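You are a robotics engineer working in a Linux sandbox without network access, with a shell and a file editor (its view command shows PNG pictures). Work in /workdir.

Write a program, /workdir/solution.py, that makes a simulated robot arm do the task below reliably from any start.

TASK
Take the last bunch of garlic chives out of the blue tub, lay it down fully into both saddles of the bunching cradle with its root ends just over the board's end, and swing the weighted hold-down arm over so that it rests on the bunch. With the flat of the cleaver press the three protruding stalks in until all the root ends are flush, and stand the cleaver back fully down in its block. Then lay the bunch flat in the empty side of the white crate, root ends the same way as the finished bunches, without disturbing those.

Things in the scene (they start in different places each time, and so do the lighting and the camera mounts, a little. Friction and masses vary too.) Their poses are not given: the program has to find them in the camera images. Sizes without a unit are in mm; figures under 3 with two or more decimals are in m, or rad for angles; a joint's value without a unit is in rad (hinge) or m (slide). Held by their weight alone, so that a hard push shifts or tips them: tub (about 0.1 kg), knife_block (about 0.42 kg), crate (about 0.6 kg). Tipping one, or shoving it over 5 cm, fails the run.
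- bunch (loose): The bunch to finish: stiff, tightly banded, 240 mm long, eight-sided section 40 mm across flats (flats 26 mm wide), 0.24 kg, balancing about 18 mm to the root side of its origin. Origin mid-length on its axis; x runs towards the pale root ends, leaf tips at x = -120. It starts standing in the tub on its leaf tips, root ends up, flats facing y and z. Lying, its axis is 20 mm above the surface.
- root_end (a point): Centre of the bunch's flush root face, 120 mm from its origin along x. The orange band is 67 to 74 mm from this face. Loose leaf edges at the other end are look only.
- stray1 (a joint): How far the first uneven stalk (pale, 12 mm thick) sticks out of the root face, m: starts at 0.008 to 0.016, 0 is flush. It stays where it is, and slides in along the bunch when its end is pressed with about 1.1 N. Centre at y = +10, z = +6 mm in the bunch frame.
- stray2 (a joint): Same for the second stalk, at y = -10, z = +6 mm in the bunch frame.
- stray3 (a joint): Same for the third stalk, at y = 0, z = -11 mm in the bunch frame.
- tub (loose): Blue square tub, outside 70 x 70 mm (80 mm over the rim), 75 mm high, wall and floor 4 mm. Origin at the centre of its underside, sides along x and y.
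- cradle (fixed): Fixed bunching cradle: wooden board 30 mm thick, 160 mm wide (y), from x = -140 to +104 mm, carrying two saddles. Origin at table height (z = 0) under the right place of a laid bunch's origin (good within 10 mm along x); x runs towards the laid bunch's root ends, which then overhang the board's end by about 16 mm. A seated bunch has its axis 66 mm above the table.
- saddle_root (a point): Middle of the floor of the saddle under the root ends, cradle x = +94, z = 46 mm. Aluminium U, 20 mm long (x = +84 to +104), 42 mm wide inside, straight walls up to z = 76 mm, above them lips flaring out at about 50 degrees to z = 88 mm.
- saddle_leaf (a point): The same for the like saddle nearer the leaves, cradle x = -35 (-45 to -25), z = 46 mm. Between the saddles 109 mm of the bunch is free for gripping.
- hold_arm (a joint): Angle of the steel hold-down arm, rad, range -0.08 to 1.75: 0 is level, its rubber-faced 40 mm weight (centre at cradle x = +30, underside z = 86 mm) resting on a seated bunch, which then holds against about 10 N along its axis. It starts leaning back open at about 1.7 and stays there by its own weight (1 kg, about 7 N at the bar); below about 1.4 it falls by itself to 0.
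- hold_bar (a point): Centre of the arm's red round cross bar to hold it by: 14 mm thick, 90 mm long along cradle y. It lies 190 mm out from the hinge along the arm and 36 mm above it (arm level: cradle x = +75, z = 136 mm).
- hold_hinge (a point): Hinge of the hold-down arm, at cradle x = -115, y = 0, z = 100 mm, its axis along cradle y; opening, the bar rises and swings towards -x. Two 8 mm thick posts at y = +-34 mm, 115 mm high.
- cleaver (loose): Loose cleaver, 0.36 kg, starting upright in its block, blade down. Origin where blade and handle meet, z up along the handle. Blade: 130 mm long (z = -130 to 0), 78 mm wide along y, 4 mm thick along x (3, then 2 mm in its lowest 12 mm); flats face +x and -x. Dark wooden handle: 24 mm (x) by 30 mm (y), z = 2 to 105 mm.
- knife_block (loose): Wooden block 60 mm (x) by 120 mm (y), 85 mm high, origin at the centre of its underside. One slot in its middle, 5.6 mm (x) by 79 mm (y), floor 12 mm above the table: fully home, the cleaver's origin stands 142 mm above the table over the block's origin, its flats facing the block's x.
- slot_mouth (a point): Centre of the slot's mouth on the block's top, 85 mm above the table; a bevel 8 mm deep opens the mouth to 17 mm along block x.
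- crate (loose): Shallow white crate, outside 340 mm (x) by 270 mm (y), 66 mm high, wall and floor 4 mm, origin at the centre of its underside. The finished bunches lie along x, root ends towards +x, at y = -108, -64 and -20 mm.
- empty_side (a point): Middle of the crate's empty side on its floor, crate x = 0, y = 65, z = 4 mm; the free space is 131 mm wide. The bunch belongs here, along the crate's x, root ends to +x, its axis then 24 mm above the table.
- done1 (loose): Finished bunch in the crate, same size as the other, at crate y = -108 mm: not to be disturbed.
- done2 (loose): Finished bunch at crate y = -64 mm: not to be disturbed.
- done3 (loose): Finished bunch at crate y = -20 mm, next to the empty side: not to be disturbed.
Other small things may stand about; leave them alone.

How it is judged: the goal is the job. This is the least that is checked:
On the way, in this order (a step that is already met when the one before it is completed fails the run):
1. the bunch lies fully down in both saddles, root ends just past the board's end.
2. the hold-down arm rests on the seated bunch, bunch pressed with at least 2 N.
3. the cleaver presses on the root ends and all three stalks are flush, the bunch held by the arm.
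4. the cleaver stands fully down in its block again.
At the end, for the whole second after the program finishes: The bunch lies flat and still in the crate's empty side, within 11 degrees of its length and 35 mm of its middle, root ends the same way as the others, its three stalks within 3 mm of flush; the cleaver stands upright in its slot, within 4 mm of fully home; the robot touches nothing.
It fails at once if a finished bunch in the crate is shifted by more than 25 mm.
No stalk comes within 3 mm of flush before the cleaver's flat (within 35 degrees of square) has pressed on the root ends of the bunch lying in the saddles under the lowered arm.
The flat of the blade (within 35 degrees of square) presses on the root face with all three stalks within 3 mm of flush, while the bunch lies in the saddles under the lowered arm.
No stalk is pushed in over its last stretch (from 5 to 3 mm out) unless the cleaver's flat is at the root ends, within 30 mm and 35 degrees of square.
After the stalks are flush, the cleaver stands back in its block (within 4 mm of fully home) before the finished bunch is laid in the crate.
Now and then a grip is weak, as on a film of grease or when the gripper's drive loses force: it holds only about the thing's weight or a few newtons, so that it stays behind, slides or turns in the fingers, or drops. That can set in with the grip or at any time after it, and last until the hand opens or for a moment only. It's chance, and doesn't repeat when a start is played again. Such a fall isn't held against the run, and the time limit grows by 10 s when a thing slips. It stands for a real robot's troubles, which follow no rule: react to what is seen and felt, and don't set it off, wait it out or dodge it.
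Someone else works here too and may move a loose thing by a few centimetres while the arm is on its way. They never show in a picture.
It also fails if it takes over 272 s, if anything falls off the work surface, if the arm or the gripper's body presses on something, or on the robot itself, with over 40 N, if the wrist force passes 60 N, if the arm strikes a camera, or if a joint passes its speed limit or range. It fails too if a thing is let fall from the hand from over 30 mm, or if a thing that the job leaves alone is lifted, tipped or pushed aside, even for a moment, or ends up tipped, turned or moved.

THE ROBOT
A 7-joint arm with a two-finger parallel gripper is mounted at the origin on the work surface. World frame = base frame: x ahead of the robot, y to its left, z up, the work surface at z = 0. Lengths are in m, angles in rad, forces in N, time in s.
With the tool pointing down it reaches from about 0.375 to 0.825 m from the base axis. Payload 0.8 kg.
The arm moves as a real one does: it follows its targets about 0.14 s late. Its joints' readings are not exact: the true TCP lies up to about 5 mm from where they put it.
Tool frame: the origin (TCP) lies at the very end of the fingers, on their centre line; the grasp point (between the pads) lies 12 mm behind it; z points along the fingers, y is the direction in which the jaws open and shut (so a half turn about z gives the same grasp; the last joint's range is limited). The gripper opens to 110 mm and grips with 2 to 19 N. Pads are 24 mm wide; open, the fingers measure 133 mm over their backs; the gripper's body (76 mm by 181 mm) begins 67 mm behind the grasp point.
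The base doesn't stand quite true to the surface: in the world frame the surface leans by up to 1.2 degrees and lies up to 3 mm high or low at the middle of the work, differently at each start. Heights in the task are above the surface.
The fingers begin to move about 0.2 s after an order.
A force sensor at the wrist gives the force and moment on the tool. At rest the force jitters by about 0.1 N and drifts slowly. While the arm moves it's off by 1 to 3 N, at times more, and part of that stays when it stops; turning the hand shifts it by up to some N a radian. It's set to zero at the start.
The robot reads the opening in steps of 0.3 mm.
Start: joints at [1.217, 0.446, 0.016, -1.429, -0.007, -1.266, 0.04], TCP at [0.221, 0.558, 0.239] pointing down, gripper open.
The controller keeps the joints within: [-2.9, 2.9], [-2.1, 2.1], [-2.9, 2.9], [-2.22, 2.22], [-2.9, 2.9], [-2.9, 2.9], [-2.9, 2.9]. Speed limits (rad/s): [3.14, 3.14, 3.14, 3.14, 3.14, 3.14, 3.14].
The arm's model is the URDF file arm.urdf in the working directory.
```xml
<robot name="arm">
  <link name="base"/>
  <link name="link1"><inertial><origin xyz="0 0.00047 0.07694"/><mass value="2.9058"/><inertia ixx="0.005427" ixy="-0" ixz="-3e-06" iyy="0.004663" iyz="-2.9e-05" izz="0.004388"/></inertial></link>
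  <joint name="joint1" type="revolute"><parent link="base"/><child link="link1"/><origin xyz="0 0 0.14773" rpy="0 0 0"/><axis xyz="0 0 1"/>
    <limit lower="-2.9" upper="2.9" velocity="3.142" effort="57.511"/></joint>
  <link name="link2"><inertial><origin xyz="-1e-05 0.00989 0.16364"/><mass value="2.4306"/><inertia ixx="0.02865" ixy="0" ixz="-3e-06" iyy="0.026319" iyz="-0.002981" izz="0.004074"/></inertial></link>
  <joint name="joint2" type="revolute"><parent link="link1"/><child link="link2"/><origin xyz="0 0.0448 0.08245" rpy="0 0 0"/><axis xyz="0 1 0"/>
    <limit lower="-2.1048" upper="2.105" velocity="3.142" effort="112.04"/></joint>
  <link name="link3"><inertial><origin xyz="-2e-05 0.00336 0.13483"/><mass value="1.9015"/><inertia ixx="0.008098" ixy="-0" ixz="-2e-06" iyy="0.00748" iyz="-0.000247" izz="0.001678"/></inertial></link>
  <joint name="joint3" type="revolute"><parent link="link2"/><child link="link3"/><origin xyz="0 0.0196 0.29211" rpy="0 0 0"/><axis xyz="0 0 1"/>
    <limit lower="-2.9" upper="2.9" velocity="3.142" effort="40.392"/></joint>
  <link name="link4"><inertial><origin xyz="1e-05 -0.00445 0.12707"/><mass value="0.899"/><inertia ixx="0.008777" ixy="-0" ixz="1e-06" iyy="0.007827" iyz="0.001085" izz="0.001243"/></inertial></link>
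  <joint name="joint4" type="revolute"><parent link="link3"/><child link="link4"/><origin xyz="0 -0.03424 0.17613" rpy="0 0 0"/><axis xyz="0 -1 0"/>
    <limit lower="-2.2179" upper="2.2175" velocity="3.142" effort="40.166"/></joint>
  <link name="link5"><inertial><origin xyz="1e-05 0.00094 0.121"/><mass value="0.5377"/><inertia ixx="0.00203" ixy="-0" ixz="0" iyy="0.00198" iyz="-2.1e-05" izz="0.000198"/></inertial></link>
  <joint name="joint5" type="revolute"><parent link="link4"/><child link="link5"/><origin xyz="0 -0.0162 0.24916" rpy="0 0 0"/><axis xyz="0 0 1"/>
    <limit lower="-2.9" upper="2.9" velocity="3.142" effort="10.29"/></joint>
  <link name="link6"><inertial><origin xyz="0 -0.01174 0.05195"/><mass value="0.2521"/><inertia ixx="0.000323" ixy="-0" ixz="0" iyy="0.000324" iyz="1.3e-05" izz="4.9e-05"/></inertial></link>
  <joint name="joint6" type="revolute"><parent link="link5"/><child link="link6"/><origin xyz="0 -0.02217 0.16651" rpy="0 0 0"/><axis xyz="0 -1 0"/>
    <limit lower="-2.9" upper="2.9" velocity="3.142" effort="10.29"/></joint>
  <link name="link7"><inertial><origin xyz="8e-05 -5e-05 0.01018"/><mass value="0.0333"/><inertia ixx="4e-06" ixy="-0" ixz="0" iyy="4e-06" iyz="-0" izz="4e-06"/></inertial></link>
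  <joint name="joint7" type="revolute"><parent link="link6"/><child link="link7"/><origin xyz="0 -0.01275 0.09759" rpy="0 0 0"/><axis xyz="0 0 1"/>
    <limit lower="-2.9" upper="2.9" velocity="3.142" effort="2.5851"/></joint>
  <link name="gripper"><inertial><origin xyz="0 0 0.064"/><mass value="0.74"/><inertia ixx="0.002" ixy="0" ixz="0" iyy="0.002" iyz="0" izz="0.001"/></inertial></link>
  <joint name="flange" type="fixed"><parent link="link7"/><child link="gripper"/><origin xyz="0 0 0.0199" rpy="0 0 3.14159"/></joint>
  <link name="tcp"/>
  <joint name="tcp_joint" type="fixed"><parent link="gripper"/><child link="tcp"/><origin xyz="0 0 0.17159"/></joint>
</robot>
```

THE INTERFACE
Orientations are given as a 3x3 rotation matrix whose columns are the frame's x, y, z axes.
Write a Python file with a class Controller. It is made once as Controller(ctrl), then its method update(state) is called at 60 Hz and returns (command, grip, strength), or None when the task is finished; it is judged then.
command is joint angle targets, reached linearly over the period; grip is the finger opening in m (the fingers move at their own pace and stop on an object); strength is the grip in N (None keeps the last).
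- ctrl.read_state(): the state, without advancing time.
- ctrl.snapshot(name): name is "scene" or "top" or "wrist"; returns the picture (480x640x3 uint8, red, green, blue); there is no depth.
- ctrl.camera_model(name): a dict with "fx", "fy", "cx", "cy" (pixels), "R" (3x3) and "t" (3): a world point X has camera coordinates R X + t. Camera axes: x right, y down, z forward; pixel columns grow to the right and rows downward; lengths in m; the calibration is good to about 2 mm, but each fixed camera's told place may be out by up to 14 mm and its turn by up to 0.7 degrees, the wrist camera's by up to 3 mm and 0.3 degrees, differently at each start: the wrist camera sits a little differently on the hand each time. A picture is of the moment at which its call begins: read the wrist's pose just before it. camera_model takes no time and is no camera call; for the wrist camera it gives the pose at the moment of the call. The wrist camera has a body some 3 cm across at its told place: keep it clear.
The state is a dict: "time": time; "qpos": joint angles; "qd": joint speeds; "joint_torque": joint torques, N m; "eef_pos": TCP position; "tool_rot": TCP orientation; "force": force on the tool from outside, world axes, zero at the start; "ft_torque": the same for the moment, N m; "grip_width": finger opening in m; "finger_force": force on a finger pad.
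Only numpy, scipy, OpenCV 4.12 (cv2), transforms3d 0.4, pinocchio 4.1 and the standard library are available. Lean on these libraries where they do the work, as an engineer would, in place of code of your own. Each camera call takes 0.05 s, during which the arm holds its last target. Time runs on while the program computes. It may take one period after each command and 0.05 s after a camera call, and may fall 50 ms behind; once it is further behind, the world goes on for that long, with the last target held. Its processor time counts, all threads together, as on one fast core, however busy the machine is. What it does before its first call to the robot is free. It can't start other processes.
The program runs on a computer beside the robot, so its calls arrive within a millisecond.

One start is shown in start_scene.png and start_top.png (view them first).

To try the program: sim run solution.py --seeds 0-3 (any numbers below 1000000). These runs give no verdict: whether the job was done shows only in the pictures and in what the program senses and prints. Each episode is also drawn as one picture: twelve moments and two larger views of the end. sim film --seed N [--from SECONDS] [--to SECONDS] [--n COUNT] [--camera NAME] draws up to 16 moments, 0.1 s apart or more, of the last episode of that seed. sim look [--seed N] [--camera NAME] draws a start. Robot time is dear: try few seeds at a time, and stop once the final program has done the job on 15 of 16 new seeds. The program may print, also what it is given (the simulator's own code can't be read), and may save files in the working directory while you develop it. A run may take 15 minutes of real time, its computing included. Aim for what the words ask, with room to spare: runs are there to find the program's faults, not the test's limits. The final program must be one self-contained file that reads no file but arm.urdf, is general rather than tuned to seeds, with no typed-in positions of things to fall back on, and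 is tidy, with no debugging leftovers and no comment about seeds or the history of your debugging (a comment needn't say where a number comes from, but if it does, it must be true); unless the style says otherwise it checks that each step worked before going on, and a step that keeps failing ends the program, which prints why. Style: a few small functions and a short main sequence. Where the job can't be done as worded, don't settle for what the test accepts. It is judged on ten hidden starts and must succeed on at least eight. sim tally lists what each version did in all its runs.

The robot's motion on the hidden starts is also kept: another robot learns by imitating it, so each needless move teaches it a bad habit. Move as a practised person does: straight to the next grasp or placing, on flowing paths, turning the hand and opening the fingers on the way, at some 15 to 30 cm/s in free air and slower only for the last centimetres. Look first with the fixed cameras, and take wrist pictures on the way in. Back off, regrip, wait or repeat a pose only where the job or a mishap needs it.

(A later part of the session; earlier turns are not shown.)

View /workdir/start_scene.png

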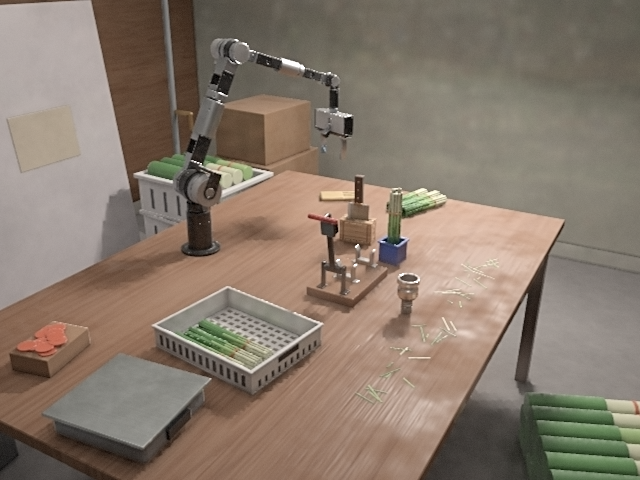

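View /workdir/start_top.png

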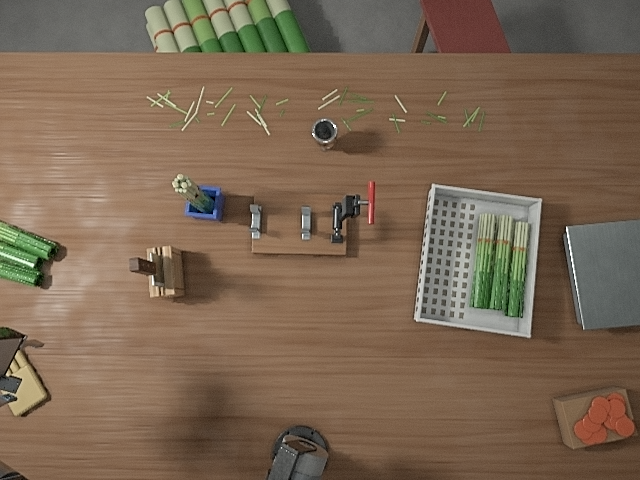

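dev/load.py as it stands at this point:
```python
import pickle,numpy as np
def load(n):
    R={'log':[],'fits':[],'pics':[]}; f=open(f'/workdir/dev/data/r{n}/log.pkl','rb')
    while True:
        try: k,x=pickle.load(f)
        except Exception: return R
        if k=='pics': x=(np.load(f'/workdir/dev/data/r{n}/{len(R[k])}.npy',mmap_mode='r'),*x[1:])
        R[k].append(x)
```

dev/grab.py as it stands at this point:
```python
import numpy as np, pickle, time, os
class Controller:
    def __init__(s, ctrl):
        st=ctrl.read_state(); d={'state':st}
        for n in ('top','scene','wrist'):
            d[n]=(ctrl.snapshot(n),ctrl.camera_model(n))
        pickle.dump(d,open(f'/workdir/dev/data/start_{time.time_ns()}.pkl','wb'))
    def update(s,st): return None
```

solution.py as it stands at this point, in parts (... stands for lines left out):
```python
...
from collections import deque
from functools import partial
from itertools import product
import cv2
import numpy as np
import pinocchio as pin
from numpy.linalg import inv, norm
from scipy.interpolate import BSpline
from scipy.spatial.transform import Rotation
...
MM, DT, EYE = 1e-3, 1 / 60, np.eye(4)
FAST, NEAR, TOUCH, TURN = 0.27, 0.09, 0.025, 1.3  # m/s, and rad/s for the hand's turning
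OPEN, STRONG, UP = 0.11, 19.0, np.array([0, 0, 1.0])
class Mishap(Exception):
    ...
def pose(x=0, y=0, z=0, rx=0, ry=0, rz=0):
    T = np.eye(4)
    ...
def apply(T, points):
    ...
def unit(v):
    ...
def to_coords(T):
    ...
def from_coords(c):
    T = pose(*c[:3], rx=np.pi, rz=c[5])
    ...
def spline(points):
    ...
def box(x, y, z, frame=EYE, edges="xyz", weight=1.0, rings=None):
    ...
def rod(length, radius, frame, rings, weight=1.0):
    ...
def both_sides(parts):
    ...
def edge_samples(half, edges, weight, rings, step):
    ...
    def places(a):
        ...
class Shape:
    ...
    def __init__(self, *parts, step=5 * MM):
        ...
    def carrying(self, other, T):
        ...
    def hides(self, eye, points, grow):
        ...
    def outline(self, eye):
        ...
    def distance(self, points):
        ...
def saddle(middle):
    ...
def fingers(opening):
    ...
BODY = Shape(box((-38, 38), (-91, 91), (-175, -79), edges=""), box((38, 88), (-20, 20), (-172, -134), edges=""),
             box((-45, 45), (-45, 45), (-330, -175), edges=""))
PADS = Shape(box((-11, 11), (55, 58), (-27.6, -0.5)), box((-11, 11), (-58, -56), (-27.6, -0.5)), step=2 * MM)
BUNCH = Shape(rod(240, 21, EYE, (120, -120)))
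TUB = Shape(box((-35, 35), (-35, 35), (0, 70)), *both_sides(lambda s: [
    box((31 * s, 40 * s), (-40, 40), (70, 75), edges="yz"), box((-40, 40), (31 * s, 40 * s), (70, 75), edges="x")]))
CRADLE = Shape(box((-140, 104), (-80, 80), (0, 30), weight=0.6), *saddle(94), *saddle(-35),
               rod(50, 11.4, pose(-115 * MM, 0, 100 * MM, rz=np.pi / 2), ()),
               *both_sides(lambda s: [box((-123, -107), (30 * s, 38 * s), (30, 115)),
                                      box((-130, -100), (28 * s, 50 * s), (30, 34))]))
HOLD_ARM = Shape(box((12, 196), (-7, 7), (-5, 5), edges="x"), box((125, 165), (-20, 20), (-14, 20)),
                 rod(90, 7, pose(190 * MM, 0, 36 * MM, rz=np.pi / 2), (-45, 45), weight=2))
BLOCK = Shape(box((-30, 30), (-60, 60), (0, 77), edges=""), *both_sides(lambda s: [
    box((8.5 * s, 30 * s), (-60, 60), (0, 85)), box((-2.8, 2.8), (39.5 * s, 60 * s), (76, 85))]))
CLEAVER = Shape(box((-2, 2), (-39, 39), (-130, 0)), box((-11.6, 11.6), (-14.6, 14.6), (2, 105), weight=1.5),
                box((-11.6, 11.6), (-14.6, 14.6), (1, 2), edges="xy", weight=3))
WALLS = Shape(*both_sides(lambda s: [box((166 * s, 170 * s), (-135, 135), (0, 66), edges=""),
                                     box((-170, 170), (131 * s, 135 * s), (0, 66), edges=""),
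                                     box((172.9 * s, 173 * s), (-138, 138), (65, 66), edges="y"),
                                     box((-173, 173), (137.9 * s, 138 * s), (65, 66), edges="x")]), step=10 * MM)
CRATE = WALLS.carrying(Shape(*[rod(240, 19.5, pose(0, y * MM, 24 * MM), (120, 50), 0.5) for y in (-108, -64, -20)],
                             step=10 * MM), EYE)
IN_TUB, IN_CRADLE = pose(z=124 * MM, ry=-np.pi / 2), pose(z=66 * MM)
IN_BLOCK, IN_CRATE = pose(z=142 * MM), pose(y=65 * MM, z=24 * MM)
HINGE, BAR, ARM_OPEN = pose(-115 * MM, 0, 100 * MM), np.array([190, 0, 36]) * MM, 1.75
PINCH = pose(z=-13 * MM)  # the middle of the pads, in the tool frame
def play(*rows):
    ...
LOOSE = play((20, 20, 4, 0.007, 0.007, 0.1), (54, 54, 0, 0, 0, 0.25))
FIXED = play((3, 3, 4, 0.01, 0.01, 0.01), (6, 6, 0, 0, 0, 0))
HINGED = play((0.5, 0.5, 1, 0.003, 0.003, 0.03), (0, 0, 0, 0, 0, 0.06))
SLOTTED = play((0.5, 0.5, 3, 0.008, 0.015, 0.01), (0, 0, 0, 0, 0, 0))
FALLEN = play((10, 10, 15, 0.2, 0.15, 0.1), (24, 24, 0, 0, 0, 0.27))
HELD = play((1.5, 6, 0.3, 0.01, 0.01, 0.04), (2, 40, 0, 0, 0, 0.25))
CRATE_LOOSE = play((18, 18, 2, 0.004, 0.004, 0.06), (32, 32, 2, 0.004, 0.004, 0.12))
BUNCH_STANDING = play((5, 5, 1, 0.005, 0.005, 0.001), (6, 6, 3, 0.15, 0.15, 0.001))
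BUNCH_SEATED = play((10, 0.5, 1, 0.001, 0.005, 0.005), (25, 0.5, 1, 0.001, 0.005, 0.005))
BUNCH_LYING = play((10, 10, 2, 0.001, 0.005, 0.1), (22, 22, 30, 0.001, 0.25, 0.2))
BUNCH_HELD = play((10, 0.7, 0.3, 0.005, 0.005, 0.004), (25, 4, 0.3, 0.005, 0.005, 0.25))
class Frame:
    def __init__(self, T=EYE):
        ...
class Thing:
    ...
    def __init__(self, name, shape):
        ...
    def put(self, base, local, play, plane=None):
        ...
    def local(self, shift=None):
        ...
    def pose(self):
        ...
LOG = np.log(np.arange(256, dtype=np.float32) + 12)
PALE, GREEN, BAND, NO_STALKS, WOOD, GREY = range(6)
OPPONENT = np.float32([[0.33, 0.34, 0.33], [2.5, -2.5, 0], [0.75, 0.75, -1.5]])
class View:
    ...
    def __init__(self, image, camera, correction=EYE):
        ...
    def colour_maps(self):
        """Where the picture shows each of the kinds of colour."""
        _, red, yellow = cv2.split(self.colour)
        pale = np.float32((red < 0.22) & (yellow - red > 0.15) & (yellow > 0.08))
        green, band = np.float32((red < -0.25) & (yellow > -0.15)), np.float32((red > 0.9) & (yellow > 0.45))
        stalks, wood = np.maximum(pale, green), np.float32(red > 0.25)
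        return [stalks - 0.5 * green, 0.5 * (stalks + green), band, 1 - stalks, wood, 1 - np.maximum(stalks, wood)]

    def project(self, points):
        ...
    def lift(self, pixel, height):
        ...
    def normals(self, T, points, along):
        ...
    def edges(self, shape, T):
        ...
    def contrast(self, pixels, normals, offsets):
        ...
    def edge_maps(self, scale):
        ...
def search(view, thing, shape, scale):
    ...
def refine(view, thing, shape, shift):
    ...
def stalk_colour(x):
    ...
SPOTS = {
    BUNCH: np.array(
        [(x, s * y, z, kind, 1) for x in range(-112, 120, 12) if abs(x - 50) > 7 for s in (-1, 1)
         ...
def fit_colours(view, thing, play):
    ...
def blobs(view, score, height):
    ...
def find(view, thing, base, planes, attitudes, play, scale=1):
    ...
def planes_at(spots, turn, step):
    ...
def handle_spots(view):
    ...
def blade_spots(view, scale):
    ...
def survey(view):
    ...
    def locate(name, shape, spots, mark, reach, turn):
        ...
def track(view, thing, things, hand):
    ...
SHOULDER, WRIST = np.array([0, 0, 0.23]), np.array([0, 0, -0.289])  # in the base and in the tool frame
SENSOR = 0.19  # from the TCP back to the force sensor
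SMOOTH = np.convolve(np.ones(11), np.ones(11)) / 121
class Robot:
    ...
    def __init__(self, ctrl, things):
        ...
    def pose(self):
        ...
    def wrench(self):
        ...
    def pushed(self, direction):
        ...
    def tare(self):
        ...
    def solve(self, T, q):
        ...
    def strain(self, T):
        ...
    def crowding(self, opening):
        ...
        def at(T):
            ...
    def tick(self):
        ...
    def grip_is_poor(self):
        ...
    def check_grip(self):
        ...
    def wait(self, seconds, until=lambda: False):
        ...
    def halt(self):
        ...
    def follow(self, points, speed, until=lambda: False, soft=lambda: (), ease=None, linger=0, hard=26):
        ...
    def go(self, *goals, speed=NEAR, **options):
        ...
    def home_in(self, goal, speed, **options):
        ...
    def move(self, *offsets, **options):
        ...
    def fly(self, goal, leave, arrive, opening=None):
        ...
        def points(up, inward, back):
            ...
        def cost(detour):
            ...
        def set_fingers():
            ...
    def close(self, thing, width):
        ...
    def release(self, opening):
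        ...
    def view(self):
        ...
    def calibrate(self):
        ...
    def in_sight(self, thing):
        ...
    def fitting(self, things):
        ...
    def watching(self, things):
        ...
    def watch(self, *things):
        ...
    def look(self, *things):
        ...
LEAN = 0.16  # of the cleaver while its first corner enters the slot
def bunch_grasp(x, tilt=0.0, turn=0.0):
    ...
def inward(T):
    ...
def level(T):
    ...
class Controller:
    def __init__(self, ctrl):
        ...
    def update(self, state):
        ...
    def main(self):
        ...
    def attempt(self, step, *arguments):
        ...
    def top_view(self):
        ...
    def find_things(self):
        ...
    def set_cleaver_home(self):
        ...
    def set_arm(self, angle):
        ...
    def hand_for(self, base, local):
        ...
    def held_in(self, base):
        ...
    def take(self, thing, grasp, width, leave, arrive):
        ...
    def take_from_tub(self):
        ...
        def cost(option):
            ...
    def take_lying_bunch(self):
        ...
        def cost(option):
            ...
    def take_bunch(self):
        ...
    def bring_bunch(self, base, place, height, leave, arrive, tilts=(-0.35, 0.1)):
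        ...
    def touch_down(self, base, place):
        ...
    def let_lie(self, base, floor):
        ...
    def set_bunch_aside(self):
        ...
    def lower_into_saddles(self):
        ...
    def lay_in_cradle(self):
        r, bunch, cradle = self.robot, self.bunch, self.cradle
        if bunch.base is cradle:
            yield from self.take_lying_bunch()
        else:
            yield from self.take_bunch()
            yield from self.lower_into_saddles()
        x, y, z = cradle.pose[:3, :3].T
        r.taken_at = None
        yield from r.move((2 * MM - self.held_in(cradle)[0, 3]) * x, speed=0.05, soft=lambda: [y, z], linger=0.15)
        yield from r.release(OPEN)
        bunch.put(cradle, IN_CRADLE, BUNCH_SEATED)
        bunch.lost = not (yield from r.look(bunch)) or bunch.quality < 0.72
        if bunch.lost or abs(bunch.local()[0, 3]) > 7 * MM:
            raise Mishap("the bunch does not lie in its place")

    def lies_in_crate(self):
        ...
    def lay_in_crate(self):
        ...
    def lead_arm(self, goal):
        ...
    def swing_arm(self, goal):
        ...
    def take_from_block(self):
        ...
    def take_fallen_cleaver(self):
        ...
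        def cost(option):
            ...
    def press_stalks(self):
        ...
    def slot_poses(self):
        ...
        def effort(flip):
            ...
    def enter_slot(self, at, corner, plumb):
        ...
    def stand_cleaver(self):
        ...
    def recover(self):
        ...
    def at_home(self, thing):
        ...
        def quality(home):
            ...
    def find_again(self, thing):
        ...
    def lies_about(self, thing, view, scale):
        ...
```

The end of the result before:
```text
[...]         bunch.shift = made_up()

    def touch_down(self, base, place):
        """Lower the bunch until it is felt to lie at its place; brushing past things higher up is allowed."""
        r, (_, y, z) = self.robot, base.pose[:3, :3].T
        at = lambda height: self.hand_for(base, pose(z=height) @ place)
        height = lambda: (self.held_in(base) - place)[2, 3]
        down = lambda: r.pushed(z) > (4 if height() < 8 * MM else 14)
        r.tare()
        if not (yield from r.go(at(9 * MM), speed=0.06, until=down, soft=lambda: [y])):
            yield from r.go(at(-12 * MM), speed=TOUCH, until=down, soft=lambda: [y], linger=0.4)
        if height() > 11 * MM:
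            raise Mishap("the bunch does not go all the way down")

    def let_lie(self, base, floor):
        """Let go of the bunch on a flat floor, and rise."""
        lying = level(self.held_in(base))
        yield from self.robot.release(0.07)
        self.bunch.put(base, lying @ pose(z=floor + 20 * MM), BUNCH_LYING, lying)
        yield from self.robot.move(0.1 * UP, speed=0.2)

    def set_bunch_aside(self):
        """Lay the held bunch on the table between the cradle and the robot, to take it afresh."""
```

```bash
cd /workdir && cat > dev/t28.py <<'EOF'
import sys,time; sys.path[:0]=['/workdir','/workdir/dev']
import numpy as np,cv2,solution as S
from load import load
np.set_printoptions(suppress=True,linewidth=220,precision=2)
old=S.View.colour_maps
def new(self):
    _, red, yellow = cv2.split(self.colour)
    pale = np.float32((red < 0.22) & (yellow - red > 0.15) & (yellow > 0.08))
    green, wood = np.float32((red < -0.25) & (yellow > -0.15)), np.float32(red > 0.25)
    stalks = np.maximum(pale, green)
    band = cv2.morphologyEx(np.uint8(stalks), cv2.MORPH_CLOSE, np.ones((35, 35))) * np.float32(red > TH)
    return [stalks - 0.5 * green, 0.5 * (stalks + green), band, 1 - stalks, wood, 1 - np.maximum(stalks, wood)]
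TH=float(sys.argv[1])
rng=np.random.default_rng(0)
for n in sys.argv[2:]:
    R=load(n); rows={}
    for f in R['fits']:
        if f['name']!='bunch' or f['q']<0.6: continue
        im,cam,ar,t=R['pics'][f['pic']]
        v=S.View(np.array(im),cam,*ar); v.blockers=S.Shape(); v.blockers.into,v.blockers.half=f['blockers']
        th=S.Thing('b',S.BUNCH); out=[]
        for fn in (old,new):
            S.View.colour_maps=fn
            th.put(S.Frame(f['pose']@S.pose(-f['shift'][0]*(f['base']!='tub'))),S.EYE,S.BUNCH_SEATED)
            q,s=S.fit_colours(v,th,th.play[0]); out+= [q,s[0]*1e3]
        rows.setdefault((f['base'],t>20),[]).append(out)
    for k,a in rows.items():
        a=np.array(a); print(n,k,len(a),'old q %.2f..%.2f x %.1f..%.1f | new q %.2f..%.2f x %.1f..%.1f'%tuple(np.c_[a.min(0),a.max(0)].ravel()))
t=time.process_time(); [new(v) for _ in range(20)]; print((time.process_time()-t)/20); t=time.process_time(); [old(v) for _ in range(20)]; print((time.process_time()-t)/20)
EOF
python3 dev/t28.py 0.45 2000 1000 1002 1 2 3 5 8 13 10
```

```text
2000 ('tub', False) 4 old q 0.51..0.69 x -32.4..-0.2 | new q 0.51..0.76 x -32.4..0.4
2000 ('', False) 8 old q 0.66..0.83 x -1.5..-0.7 | new q 0.73..0.89 x -1.4..0.2
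2000 ('cradle', False) 1 old q 0.80..0.80 x 2.3..2.3 | new q 0.86..0.86 x 2.7..2.7
2000 ('cradle', True) 6 old q 0.73..0.99 x -6.0..10.0 | new q 0.85..0.99 x 1.9..5.5
2000 ('', True) 4 old q 0.70..0.73 x 8.6..9.6 | new q 0.86..0.87 x 9.0..9.3
2000 ('crate', True) 1 old q 0.71..0.71 x -4.9..-4.9 | new q 0.79..0.79 x 0.7..0.7
1000 ('tub', False) 4 old q 0.62..0.81 x -2.5..0.2 | new q 0.68..0.84 x -4.3..-0.6
1000 ('', False) 8 old q 0.66..0.87 x -5.5..-4.0 | new q 0.69..0.90 x -5.8..-4.9
1000 ('cradle', False) 1 old q 0.86..0.86 x 4.3..4.3 | new q 0.88..0.88 x 4.1..4.1
1000 ('cradle', True) 6 old q 0.86..0.99 x 1.4..6.4 | new q 0.91..0.99 x 1.4..6.1
1000 ('', True) 9 old q 0.82..0.88 x -0.7..0.1 | new q 0.88..0.90 x -0.7..0.3
1000 ('crate', True) 1 old q 0.87..0.87 x 4.1..4.1 | new q 0.93..0.93 x 4.1..4.1
1002 ('tub', False) 4 old q 0.63..0.81 x -1.4..-0.4 | new q 0.70..0.83 x -1.9..-0.7
1002 ('', False) 8 old q 0.77..0.90 x -2.2..-1.0 | new q 0.80..0.92 x -2.4..-0.9
1002 ('cradle', False) 1 old q 0.89..0.89 x 5.9..5.9 | new q 0.91..0.91 x 5.5..5.5
1002 ('cradle', True) 6 old q 0.70..0.99 x -1.3..7.8 | new q 0.70..0.99 x -1.3..7.8
1002 ('', True) 9 old q 0.87..0.90 x -1.7..-0.9 | new q 0.89..0.92 x -1.6..-0.7
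1002 ('crate', True) 1 old q 0.91..0.91 x 1.6..1.6 | new q 0.94..0.94 x 1.7..1.7
1 ('tub', False) 3 old q 0.60..0.97 x -0.3..2.0 | new q 0.73..0.97 x -0.4..2.3
1 ('', False) 5 old q 0.81..0.88 x 0.0..1.4 | new q 0.84..0.90 x -1.0..1.0
1 ('cradle', False) 1 old q 0.87..0.87 x 0.4..0.4 | new q 0.90..0.90 x -0.2..-0.2
1 ('cradle', True) 4 old q 0.75..0.98 x -1.6..2.2 | new q 0.86..0.98 x -1.6..2.2
1 ('', True) 10 old q 0.84..0.87 x 0.0..0.7 | new q 0.87..0.90 x -0.4..0.8
1 ('crate', True) 1 old q 0.84..0.84 x 0.3..0.3 | new q 0.86..0.86 x 0.3..0.3
2 ('tub', False) 4 old q 0.71..0.85 x -0.3..1.6 | new q 0.80..0.88 x -0.8..1.4
2 ('', False) 5 old q 0.75..0.90 x -2.3..0.3 | new q 0.80..0.92 x -2.3..0.1
2 ('cradle', False) 1 old q 0.88..0.88 x 0.2..0.2 | new q 0.90..0.90 x -0.2..-0.2
2 ('cradle', True) 4 old q 0.83..0.99 x 2.0..3.6 | new q 0.89..0.99 x 2.0..3.4
2 ('', True) 9 old q 0.87..0.89 x -1.0..-0.7 | new q 0.90..0.91 x -1.2..-0.8
2 ('crate', True) 1 old q 0.88..0.88 x 1.1..1.1 | new q 0.93..0.93 x 1.2..1.2
3 ('tub', False) 2 old q 0.67..0.77 x -1.1..0.6 | new q 0.73..0.81 x 0.4..1.6
3 ('', False) 6 old q 0.73..0.88 x -1.4..0.9 | new q 0.75..0.90 x -1.6..0.6
3 ('cradle', False) 1 old q 0.87..0.87 x 0.4..0.4 | new q 0.89..0.89 x -0.9..-0.9
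3 ('cradle', True) 4 old q 0.85..0.99 x 0.0..2.0 | new q 0.90..0.99 x 0.0..2.0
3 ('', True) 10 old q 0.85..0.88 x 0.1..0.5 | new q 0.90..0.91 x -0.1..0.4
3 ('crate', True) 1 old q 0.85..0.85 x 0.1..0.1 | new q 0.90..0.90 x -0.1..-0.1
5 ('tub', False) 5 old q 0.58..0.82 x -18.1..2.1 | new q 0.58..0.85 x -18.1..0.4
5 ('', False) 8 old q 0.72..0.82 x 1.6..3.5 | new q 0.74..0.83 x 0.9..3.5
5 ('cradle', False) 8 old q 0.78..0.86 x -9.7..-3.1 | new q 0.83..0.90 x -10.0..-2.7
5 ('cradle', True) 4 old q 0.84..0.99 x -3.8..2.4 | new q 0.90..0.99 x -3.6..2.4
5 ('', True) 8 old q 0.82..0.85 x 0.2..1.9 | new q 0.84..0.87 x 0.1..2.4
5 ('crate', True) 1 old q 0.88..0.88 x 1.4..1.4 | new q 0.91..0.91 x 1.5..1.5
8 ('tub', False) 5 old q 0.80..0.91 x 0.5..1.8 | new q 0.85..0.92 x -0.6..1.9
8 ('', False) 9 old q 0.77..0.86 x 0.7..4.1 | new q 0.81..0.88 x 1.0..4.4
8 ('cradle', False) 8 old q 0.78..0.90 x -2.4..0.2 | new q 0.87..0.92 x -3.1..0.4
8 ('cradle', True) 4 old q 0.85..0.98 x -0.4..1.9 | new q 0.91..0.98 x -0.4..1.9
8 ('', True) 8 old q 0.84..0.88 x 0.8..1.2 | new q 0.87..0.90 x 0.6..1.3
8 ('crate', True) 1 old q 0.88..0.88 x 0.7..0.7 | new q 0.91..0.91 x 0.6..0.6
13 ('tub', False) 6 old q 0.00..0.76 x -2.6..0.2 | new q 0.00..0.81 x -3.2..-0.9
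13 ('', False) 8 old q 0.69..0.87 x -11.3..-9.0 | new q 0.72..0.90 x -11.2..-9.7
13 ('cradle', False) 1 old q 0.86..0.86 x 1.6..1.6 | new q 0.89..0.89 x 1.2..1.2
13 ('cradle', True) 6 old q 0.85..0.99 x 0.9..6.5 | new q 0.89..0.99 x 0.9..6.2
13 ('', True) 9 old q 0.82..0.90 x -4.7..-1.6 | new q 0.86..0.92 x -4.8..-1.4
13 ('crate', True) 1 old q 0.85..0.85 x 2.7..2.7 | new q 0.91..0.91 x 2.3..2.3
10 ('tub', False) 5 old q 0.64..0.99 x -13.1..0.0 | new q 0.64..0.99 x -13.1..0.0
10 ('', False) 8 old q 0.75..0.85 x -1.5..-0.5 | new q 0.77..0.87 x -1.9..-0.9
10 ('cradle', False) 1 old q 0.83..0.83 x 1.7..1.7 | new q 0.86..0.86 x 1.3..1.3
10 ('cradle', True) 6 old q 0.82..0.99 x 3.1..5.0 | new q 0.89..0.99 x 3.1..5.0
10 ('', True) 8 old q 0.85..0.88 x 0.4..0.7 | new q 0.88..0.90 x 0.2..0.8
10 ('crate', True) 1 old q 0.88..0.88 x 1.2..1.2 | new q 0.91..0.91 x 1.1..1.1
0.003408070600000013
0.0028790262500000274
```

```bash
cd /workdir && python3 - <<'EOF'
s=open('solution.py').read()
old='''        green, band = np.float32((red < -0.25) & (yellow > -0.15)), np.float32((red > 0.9) & (yellow > 0.45))
        stalks, wood = np.maximum(pale, green), np.float32(red > 0.25)
'''
new='''        green = np.float32((red < -0.25) & (yellow > -0.15))
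        stalks, wood = np.maximum(pale, green), np.float32(red > 0.25)
        among_stalks = cv2.morphologyEx(np.uint8(stalks), cv2.MORPH_CLOSE, np.ones((35, 35)))
        band = among_stalks * np.float32(red > 0.45)  # under glare its colour alone is no different from wood
'''
assert old in s
open('solution.py','w').write(s.replace(old,new))
EOF
for n in 1002 1000; do python3 dev/an.py $n fits 5 13 | grep -E 'bunch|cradle'; python3 dev/an.py $n fits 33 38 | grep -E 'bunch|cradle'; echo; done; python3 dev/an.py 1002 plot 7.5 11.5
```

View /workdir/m.png

```text
5.3 p8 bunch    q=0.77 [607.1 303.  147.7  71.4 -89.6  32.1] [-1.8  0.2  0.2 -0.  -0.  -0. ]
5.6 p9 bunch    q=0.77 [607.8 302.2 184.5  28.4 -89.4  75. ] [-1.9  0.2  0.1 -0.  -0.1 -0. ]
6.0 p10 bunch    q=0.79 [585.1 265.1 247.2   9.6 -75.1  93.4] [-1.4  0.3  0.2 -0.  -0.1 -0. ]
6.4 p11 bunch    q=0.87 [533.4 191.6 279.7   7.9 -46.9  92.1] [-1.5  0.3  0.2 -0.  -0.  -0. ]
6.8 p12 bunch    q=0.89 [485.5 111.9 275.6   3.9 -19.3  90.3] [-1.3  0.3  0.1 -0.  -0.  -0. ]
6.8 p12 cradle   q=0.20 [582.   -0.5  -8.1   0.    0.   88.5] [-9.3 18.5 -8.   0.   0.   0. ]
7.0 p13 bunch    q=0.90 [495.   65.2 233.9   0.8  -6.2  88.9] [-1.1  0.4  0.1 -0.  -0.1 -0. ]
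7.1 p13 cradle   q=0.16 [582.   -0.5  -8.1   0.    0.   88.5] [-9.3 18.5 -8.   0.   0.   0. ]
7.3 p14 bunch    q=0.89 [532.1  39.1 173.9   0.2  -1.2  88.3] [-1.1  0.4  0.1 -0.  -0.1 -0.1]
7.4 p14 cradle   q=0.36 [582.3  -6.1  -3.1   0.    0.2  88.8] [-9.  12.9 -3.1 -0.2  0.   0.3]
7.6 p15 bunch    q=0.90 [568.3  26.7 131.3  -0.1  -0.1  88.4] [-1.1  0.4  0.1 -0.  -0.1 -0.1]
7.7 p15 cradle   q=0.25 [582.3  -6.1  -3.1   0.    0.2  88.8] [-9.  12.9 -3.1 -0.2  0.   0.3]
10.1 p16 bunch    q=0.88 [582.    0.4  62.2  -0.    0.3  88.9] [ 6.3  0.4 -0.6 -0.   0.1  0.1]
10.3 p17 cradle   q=0.43 [581.5  -6.2  -2.5   0.    0.8  88.8] [-9.8 12.8 -2.5 -0.8  0.1  0.3]
10.6 p18 cradle   q=0.37 [581.4  -6.4  -2.   -0.1   0.8  88.8] [-9.9 12.6 -1.9 -0.8 -0.1  0.4]
11.0 p19 cradle   q=0.41 [580.2  -5.9  -0.6   0.6   0.4  88.9] [-11.1  13.2  -0.5  -0.4   0.6   0.4]
11.4 p20 cradle   q=0.47 [580.4  -6.5  -1.2   0.2   0.1  88.6] [-10.9  12.5  -1.2  -0.1   0.2   0.2]
11.8 p21 cradle   q=0.46 [579.5  -6.7  -1.2   0.5   0.3  88.7] [-11.8  12.3  -1.1  -0.2   0.5   0.3]
12.1 p22 cradle   q=0.47 [579.7  -6.7  -4.4   0.3   0.1  88.8] [-11.6  12.3  -4.3  -0.1   0.3   0.4]
35.0 p51 cradle   q=0.52 [579.6  -4.8  -4.1   0.4   0.4  88.8] [-11.7  14.2  -4.   -0.4   0.4   0.4]
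35.3 p52 cradle   q=0.54 [579.5  -5.1  -4.    0.4   0.4  88.8] [-11.9  13.9  -3.9  -0.4   0.4   0.4]
35.3 p52 bunch    q=0.99 [579.7  -2.7  62.    0.4   0.4  89. ] [ 1.9  0.2 -0.1  0.  -0.   0.2]
35.5 p53 cradle   q=0.51 [579.2  -4.7  -3.8   0.4   0.4  88.9] [-12.2  14.3  -3.8  -0.4   0.4   0.5]
35.6 p53 bunch    q=0.98 [579.6  -1.   62.1   0.4   0.5  89.2] [ 3.1  0.1 -0.1 -0.   0.   0.3]
35.9 p54 cradle   q=0.45 [580.   -5.1  -6.    0.3   0.6  89. ] [-11.3  13.9  -6.   -0.6   0.3   0.5]
36.0 p54 bunch    q=0.69 [580.6  -5.1  59.9   0.3   0.7  89.2] [-0.7 -0.3 -0.1 -0.   0.   0.2]
36.3 p55 cradle   q=0.43 [580.1  -5.   -4.8   0.5   0.4  88.8] [-11.3  14.   -4.7  -0.4   0.5   0.4]
36.4 p55 bunch    q=0.84 [581.1   3.1  60.8   0.5   0.5  88.9] [ 7.7 -0.3 -0.3  0.   0.1  0.1]
36.7 p56 cradle   q=0.42 [580.6  -5.4  -5.5   0.4   0.4  88.8] [-10.7  13.7  -5.4  -0.3   0.4   0.3]
36.8 p56 bunch    q=0.87 [581.6   2.1  60.    0.4   0.4  88.9] [ 7.1 -0.4 -0.4 -0.   0.1  0.2]
37.0 p57 cradle   q=0.37 [580.5  -5.2  -5.3   0.4   0.4  88.6] [-10.8  13.8  -5.2  -0.4   0.4   0.1]
37.1 p57 bunch    q=0.88 [581.5   1.3  60.5   0.4   0.6  88.8] [ 6.1 -0.4 -0.2  0.   0.1  0.3]

5.0 p12 bunch    q=0.68 [401.  361.5 177.7  51.7 -89.   41.1] [-4.5 -1.4 -0.1  0.   0.1  0.1]
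5.4 p13 bunch    q=0.70 [406.4 327.2 244.6  11.  -76.9  82.1] [-4.4 -1.6  0.   0.   0.1  0.1]
5.8 p14 bunch    q=0.79 [421.6 257.6 294.2   6.4 -53.5  85.2] [-4.8 -2.   0.  -0.   0.2  0.1]
6.2 p15 bunch    q=0.86 [437.6 171.4 297.4   3.4 -26.5  85.3] [-4.4 -2.2  0.  -0.   0.2  0.1]
6.2 p15 cradle   q=0.40 [589.6  11.7  -6.4   0.2   0.3  85.6] [-10.4  -1.9  -6.4  -0.3   0.2   1.3]
6.5 p16 bunch    q=0.87 [462.  119.6 263.8   1.4 -11.4  85.2] [-4.5 -2.2  0.   0.   0.2  0.1]
6.5 p16 cradle   q=0.44 [589.1  11.8  -4.5  -0.2   0.4  85.8] [-11.   -1.9  -4.4  -0.4  -0.1   1.6]
6.8 p17 bunch    q=0.85 [515.3  71.4 195.1   0.6  -2.   85.8] [-4.5 -2.2  0.  -0.   0.2  0.2]
6.9 p17 cradle   q=0.42 [588.7  11.   -4.3  -0.3   0.5  85.8] [-11.4  -2.6  -4.2  -0.5  -0.2   1.5]
7.2 p18 bunch    q=0.87 [569.   44.1 133.2   0.3   0.4  86. ] [-4.5 -2.3  0.   0.   0.2  0.2]
7.3 p18 cradle   q=0.34 [586.6  11.9  -2.7   0.2   0.3  85.3] [-13.4  -1.7  -2.6  -0.3   0.2   1. ]
9.7 p19 bunch    q=0.84 [588.1  18.1  62.3   0.2   0.4  85.5] [ 6.  -0.7 -0.9 -0.   0.   0.2]
9.9 p20 cradle   q=0.32 [587.1  10.3  -3.5   0.3   0.5  85.7] [-13.   -3.3  -3.4  -0.5   0.3   1.5]
10.2 p21 cradle   q=0.37 [587.9   9.2  -4.2  -0.2   0.8  86.1] [-12.2  -4.4  -4.2  -0.8  -0.1   1.9]
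10.6 p22 cradle   q=0.50 [588.   10.1  -3.9  -0.    0.5  85.9] [-12.1  -3.6  -3.8  -0.5   0.    1.6]
11.0 p23 cradle   q=0.54 [587.6  11.   -3.   -0.1   0.3  85.7] [-12.4  -2.6  -3.   -0.3  -0.    1.4]
11.3 p24 cradle   q=0.55 [587.2  11.4  -3.6  -0.3   0.3  85.7] [-12.9  -2.2  -3.5  -0.4  -0.3   1.4]
11.7 p25 cradle   q=0.53 [586.7  12.3  -5.2  -0.3   0.2  85.6] [-13.4  -1.3  -5.2  -0.3  -0.3   1.3]
33.9 p51 cradle   q=0.49 [586.3  12.3  -4.6   0.    0.3  85.7] [-13.7  -1.4  -4.6  -0.3   0.1   1.4]
34.1 p52 cradle   q=0.53 [586.5  12.3  -4.6  -0.    0.3  85.6] [-13.6  -1.3  -4.6  -0.3   0.    1.4]
34.2 p52 bunch    q=0.99 [587.2  14.2  61.1  -0.    0.3  85.9] [ 1.6 -0.7 -0.3  0.   0.   0.3]
34.4 p53 cradle   q=0.52 [586.5  12.2  -4.7  -0.    0.3  85.6] [-13.6  -1.5  -4.7  -0.3   0.    1.3]
34.5 p53 bunch    q=0.99 [587.   14.4  61.1  -0.    0.3  85.8] [ 1.9 -0.4 -0.2  0.   0.   0.2]
34.8 p54 cradle   q=0.53 [587.1  11.8  -4.6  -0.    0.2  85.7] [-13.   -1.8  -4.5  -0.2   0.    1.4]
34.9 p54 bunch    q=0.95 [587.6  17.7  61.4  -0.    0.3  86. ] [ 5.7 -0.1 -0.  -0.   0.1  0.3]
35.2 p55 cradle   q=0.52 [587.4  11.3  -4.2   0.3   0.2  85.9] [-12.6  -2.3  -4.1  -0.1   0.3   1.6]
35.2 p55 bunch    q=0.86 [588.3  17.6  61.6   0.3   0.2  86.3] [ 6.1 -0.1 -0.2  0.   0.1  0.4]
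35.5 p56 cradle   q=0.50 [588.3  10.7  -4.5  -0.1   0.4  85.9] [-11.8  -2.9  -4.5  -0.4  -0.    1.6]
35.6 p56 bunch    q=0.89 [589.   17.5  61.1  -0.1   0.4  86.2] [ 6.4 -0.3 -0.3 -0.   0.   0.3]
35.9 p57 cradle   q=0.44 [588.5  10.2  -4.9   0.1   0.5  85.7] [-11.5  -3.4  -4.9  -0.5   0.1   1.5]
36.0 p57 bunch    q=0.88 [589.4  16.8  60.6   0.1   0.6  86.1] [ 6.1 -0.3 -0.4 -0.   0.1  0.4]
37.3 p58 bunch    q=0.86 [590.1  35.8  77.9   0.5   0.5  86.1] [-0.   0.1 -0.1  0.  -0.   0. ]
37.5 p59 bunch    q=0.88 [585.8  38.5 108.2   0.    0.4  86.1] [-0.4  0.1 -0.1  0.   0.   0. ]
37.9 p60 bunch    q=0.88 [528.7  24.8 156.8  -0.2   0.3  80.5] [-0.4 -0.  -0.1  0.   0.   0. ]
```

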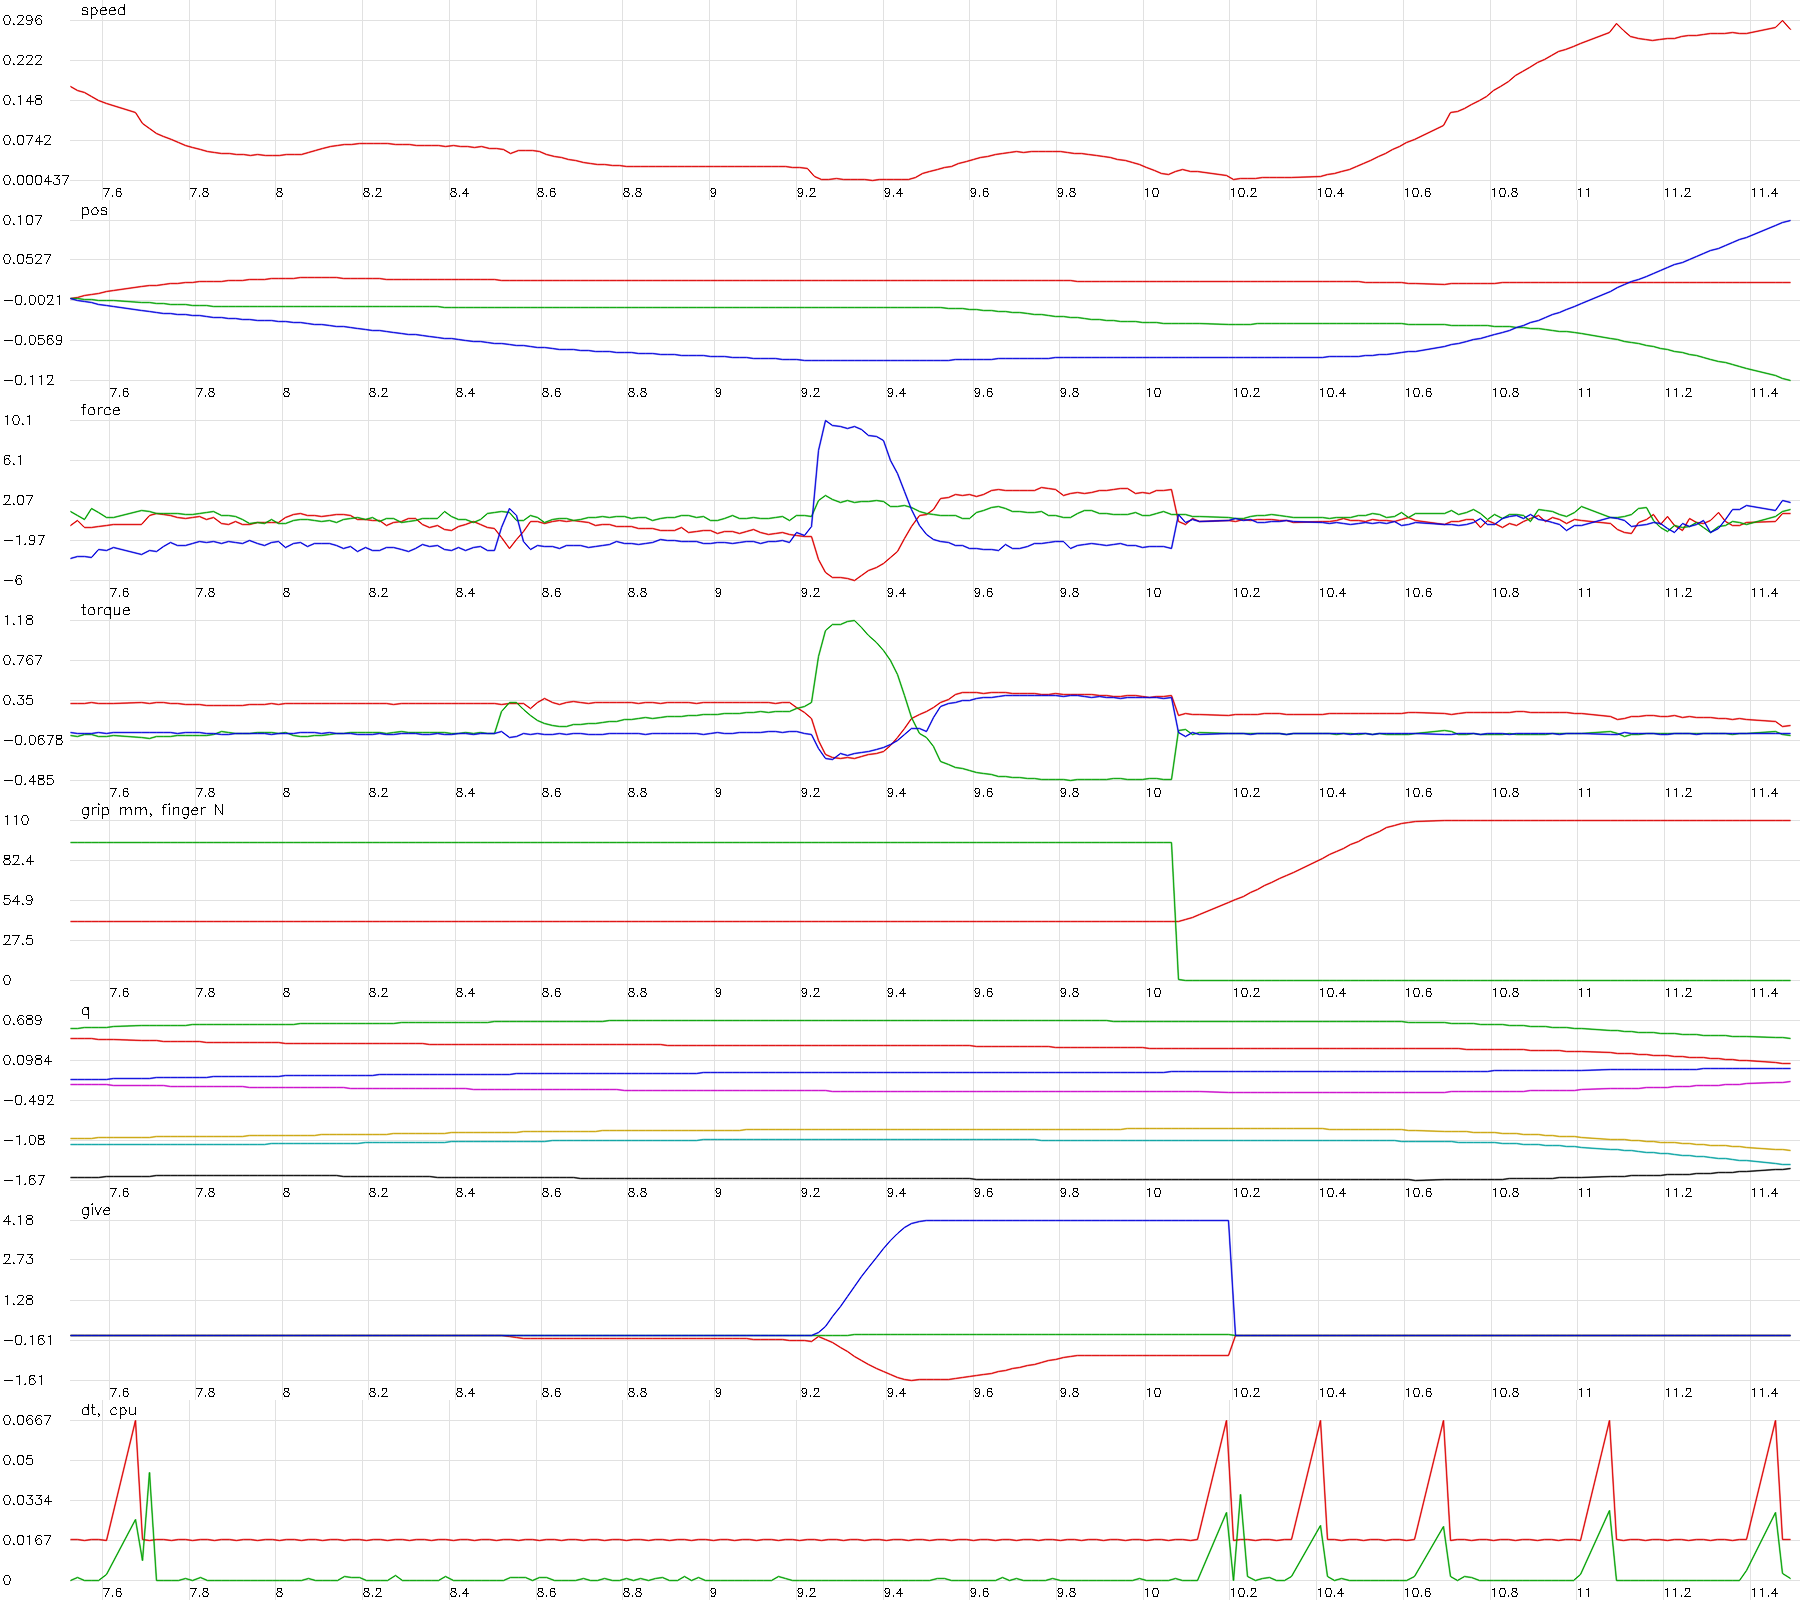

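```bash
cd /workdir && python3 - <<'EOF'
s=open('solution.py').read()
old="r.move((2 * MM - self.held_in(cradle)[0, 3]) * x, speed=0.05, soft=lambda: [y, z], linger=0.15)"
new="r.move(-self.held_in(cradle)[0, 3] * x, speed=0.05, soft=lambda: [y, z], linger=0.2)"
assert old in s
open('solution.py','w').write(s.replace(old,new))
EOF
awk 'length>120' solution.py | wc -l; python3 -m pyflakes solution.py 2>&1 | head; md5sum solution.py; cp solution.py dev/v5.py; sim run solution.py --seeds 2004-2007 2>&1 | tail -40; sim tally | tail -1
cat > dev/ends.py <<'EOF'
import sys,glob,cv2,numpy as np,os
rows=[]
for s in sys.argv[1:]:
    f=max(glob.glob(f'/workdir/pics/film_*_{s}.png'),key=os.path.getmtime); im=cv2.imread(f)[675:].copy()
    cv2.putText(im,s,(100,40),0,1,(0,255,255),2); rows.append(im)
cv2.imwrite('/workdir/m.png',np.vstack(rows))
EOF
python3 dev/ends.py 2004 2005 2006 2007
```

View /workdir/m.png

```text
0
00f3f6bf5bf908e3da7fa90d162cbdf6  solution.py
seed 2004: ran (45.14 s, 0.78 s of it while the program computed)
  peaks (forces smoothed over 0.04 s; joint_speed as a share of its limit): {'wrist_N': 15.13, 'joint_speed': 0.58}
  printed:
    Done.
seed 2005: ran (57.88 s, 0.82 s of it while the program computed)
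  peaks (forces smoothed over 0.04 s; joint_speed as a share of its limit): {'wrist_N': 14.93, 'joint_speed': 0.61}
  printed:
    stand_cleaver: the blade does not go down into the slot
    stand_cleaver: the blade does not go down into the slot
    stand_cleaver: the blade does not go down into the slot
    stand_cleaver: the blade does not go down into the slot
    stand_cleaver: the blade does not go down into the slot
    stand_cleaver: the blade does not go down into the slot
    Giving up: six tries failed, the last in stand_cleaver: the blade does not go down into the slot
seed 2006: ran (44.71 s, 0.88 s of it while the program computed)
  peaks (forces smoothed over 0.04 s; joint_speed as a share of its limit): {'wrist_N': 14.6, 'joint_speed': 0.53}
  printed:
    Done.
seed 2007: ran (44.71 s, 0.89 s of it while the program computed)
  peaks (forces smoothed over 0.04 s; joint_speed as a share of its limit): {'wrist_N': 14.27, 'joint_speed': 0.55}
  printed:
    Done.
seed 2004 drawn, picture: /workdir/pics/film_65_2004.png
seed 2005 drawn, picture: /workdir/pics/film_65_2005.png
seed 2006 drawn, picture: /workdir/pics/film_65_2006.png
seed 2007 drawn, picture: /workdir/pics/film_65_2007.png
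4 run
version 12, solution.py as it stands: 4 runs, on seeds 2004-2007; peak wrist force 15 N, highest fall 1 mm, largest shift of a thing to be left alone 0 mm
```

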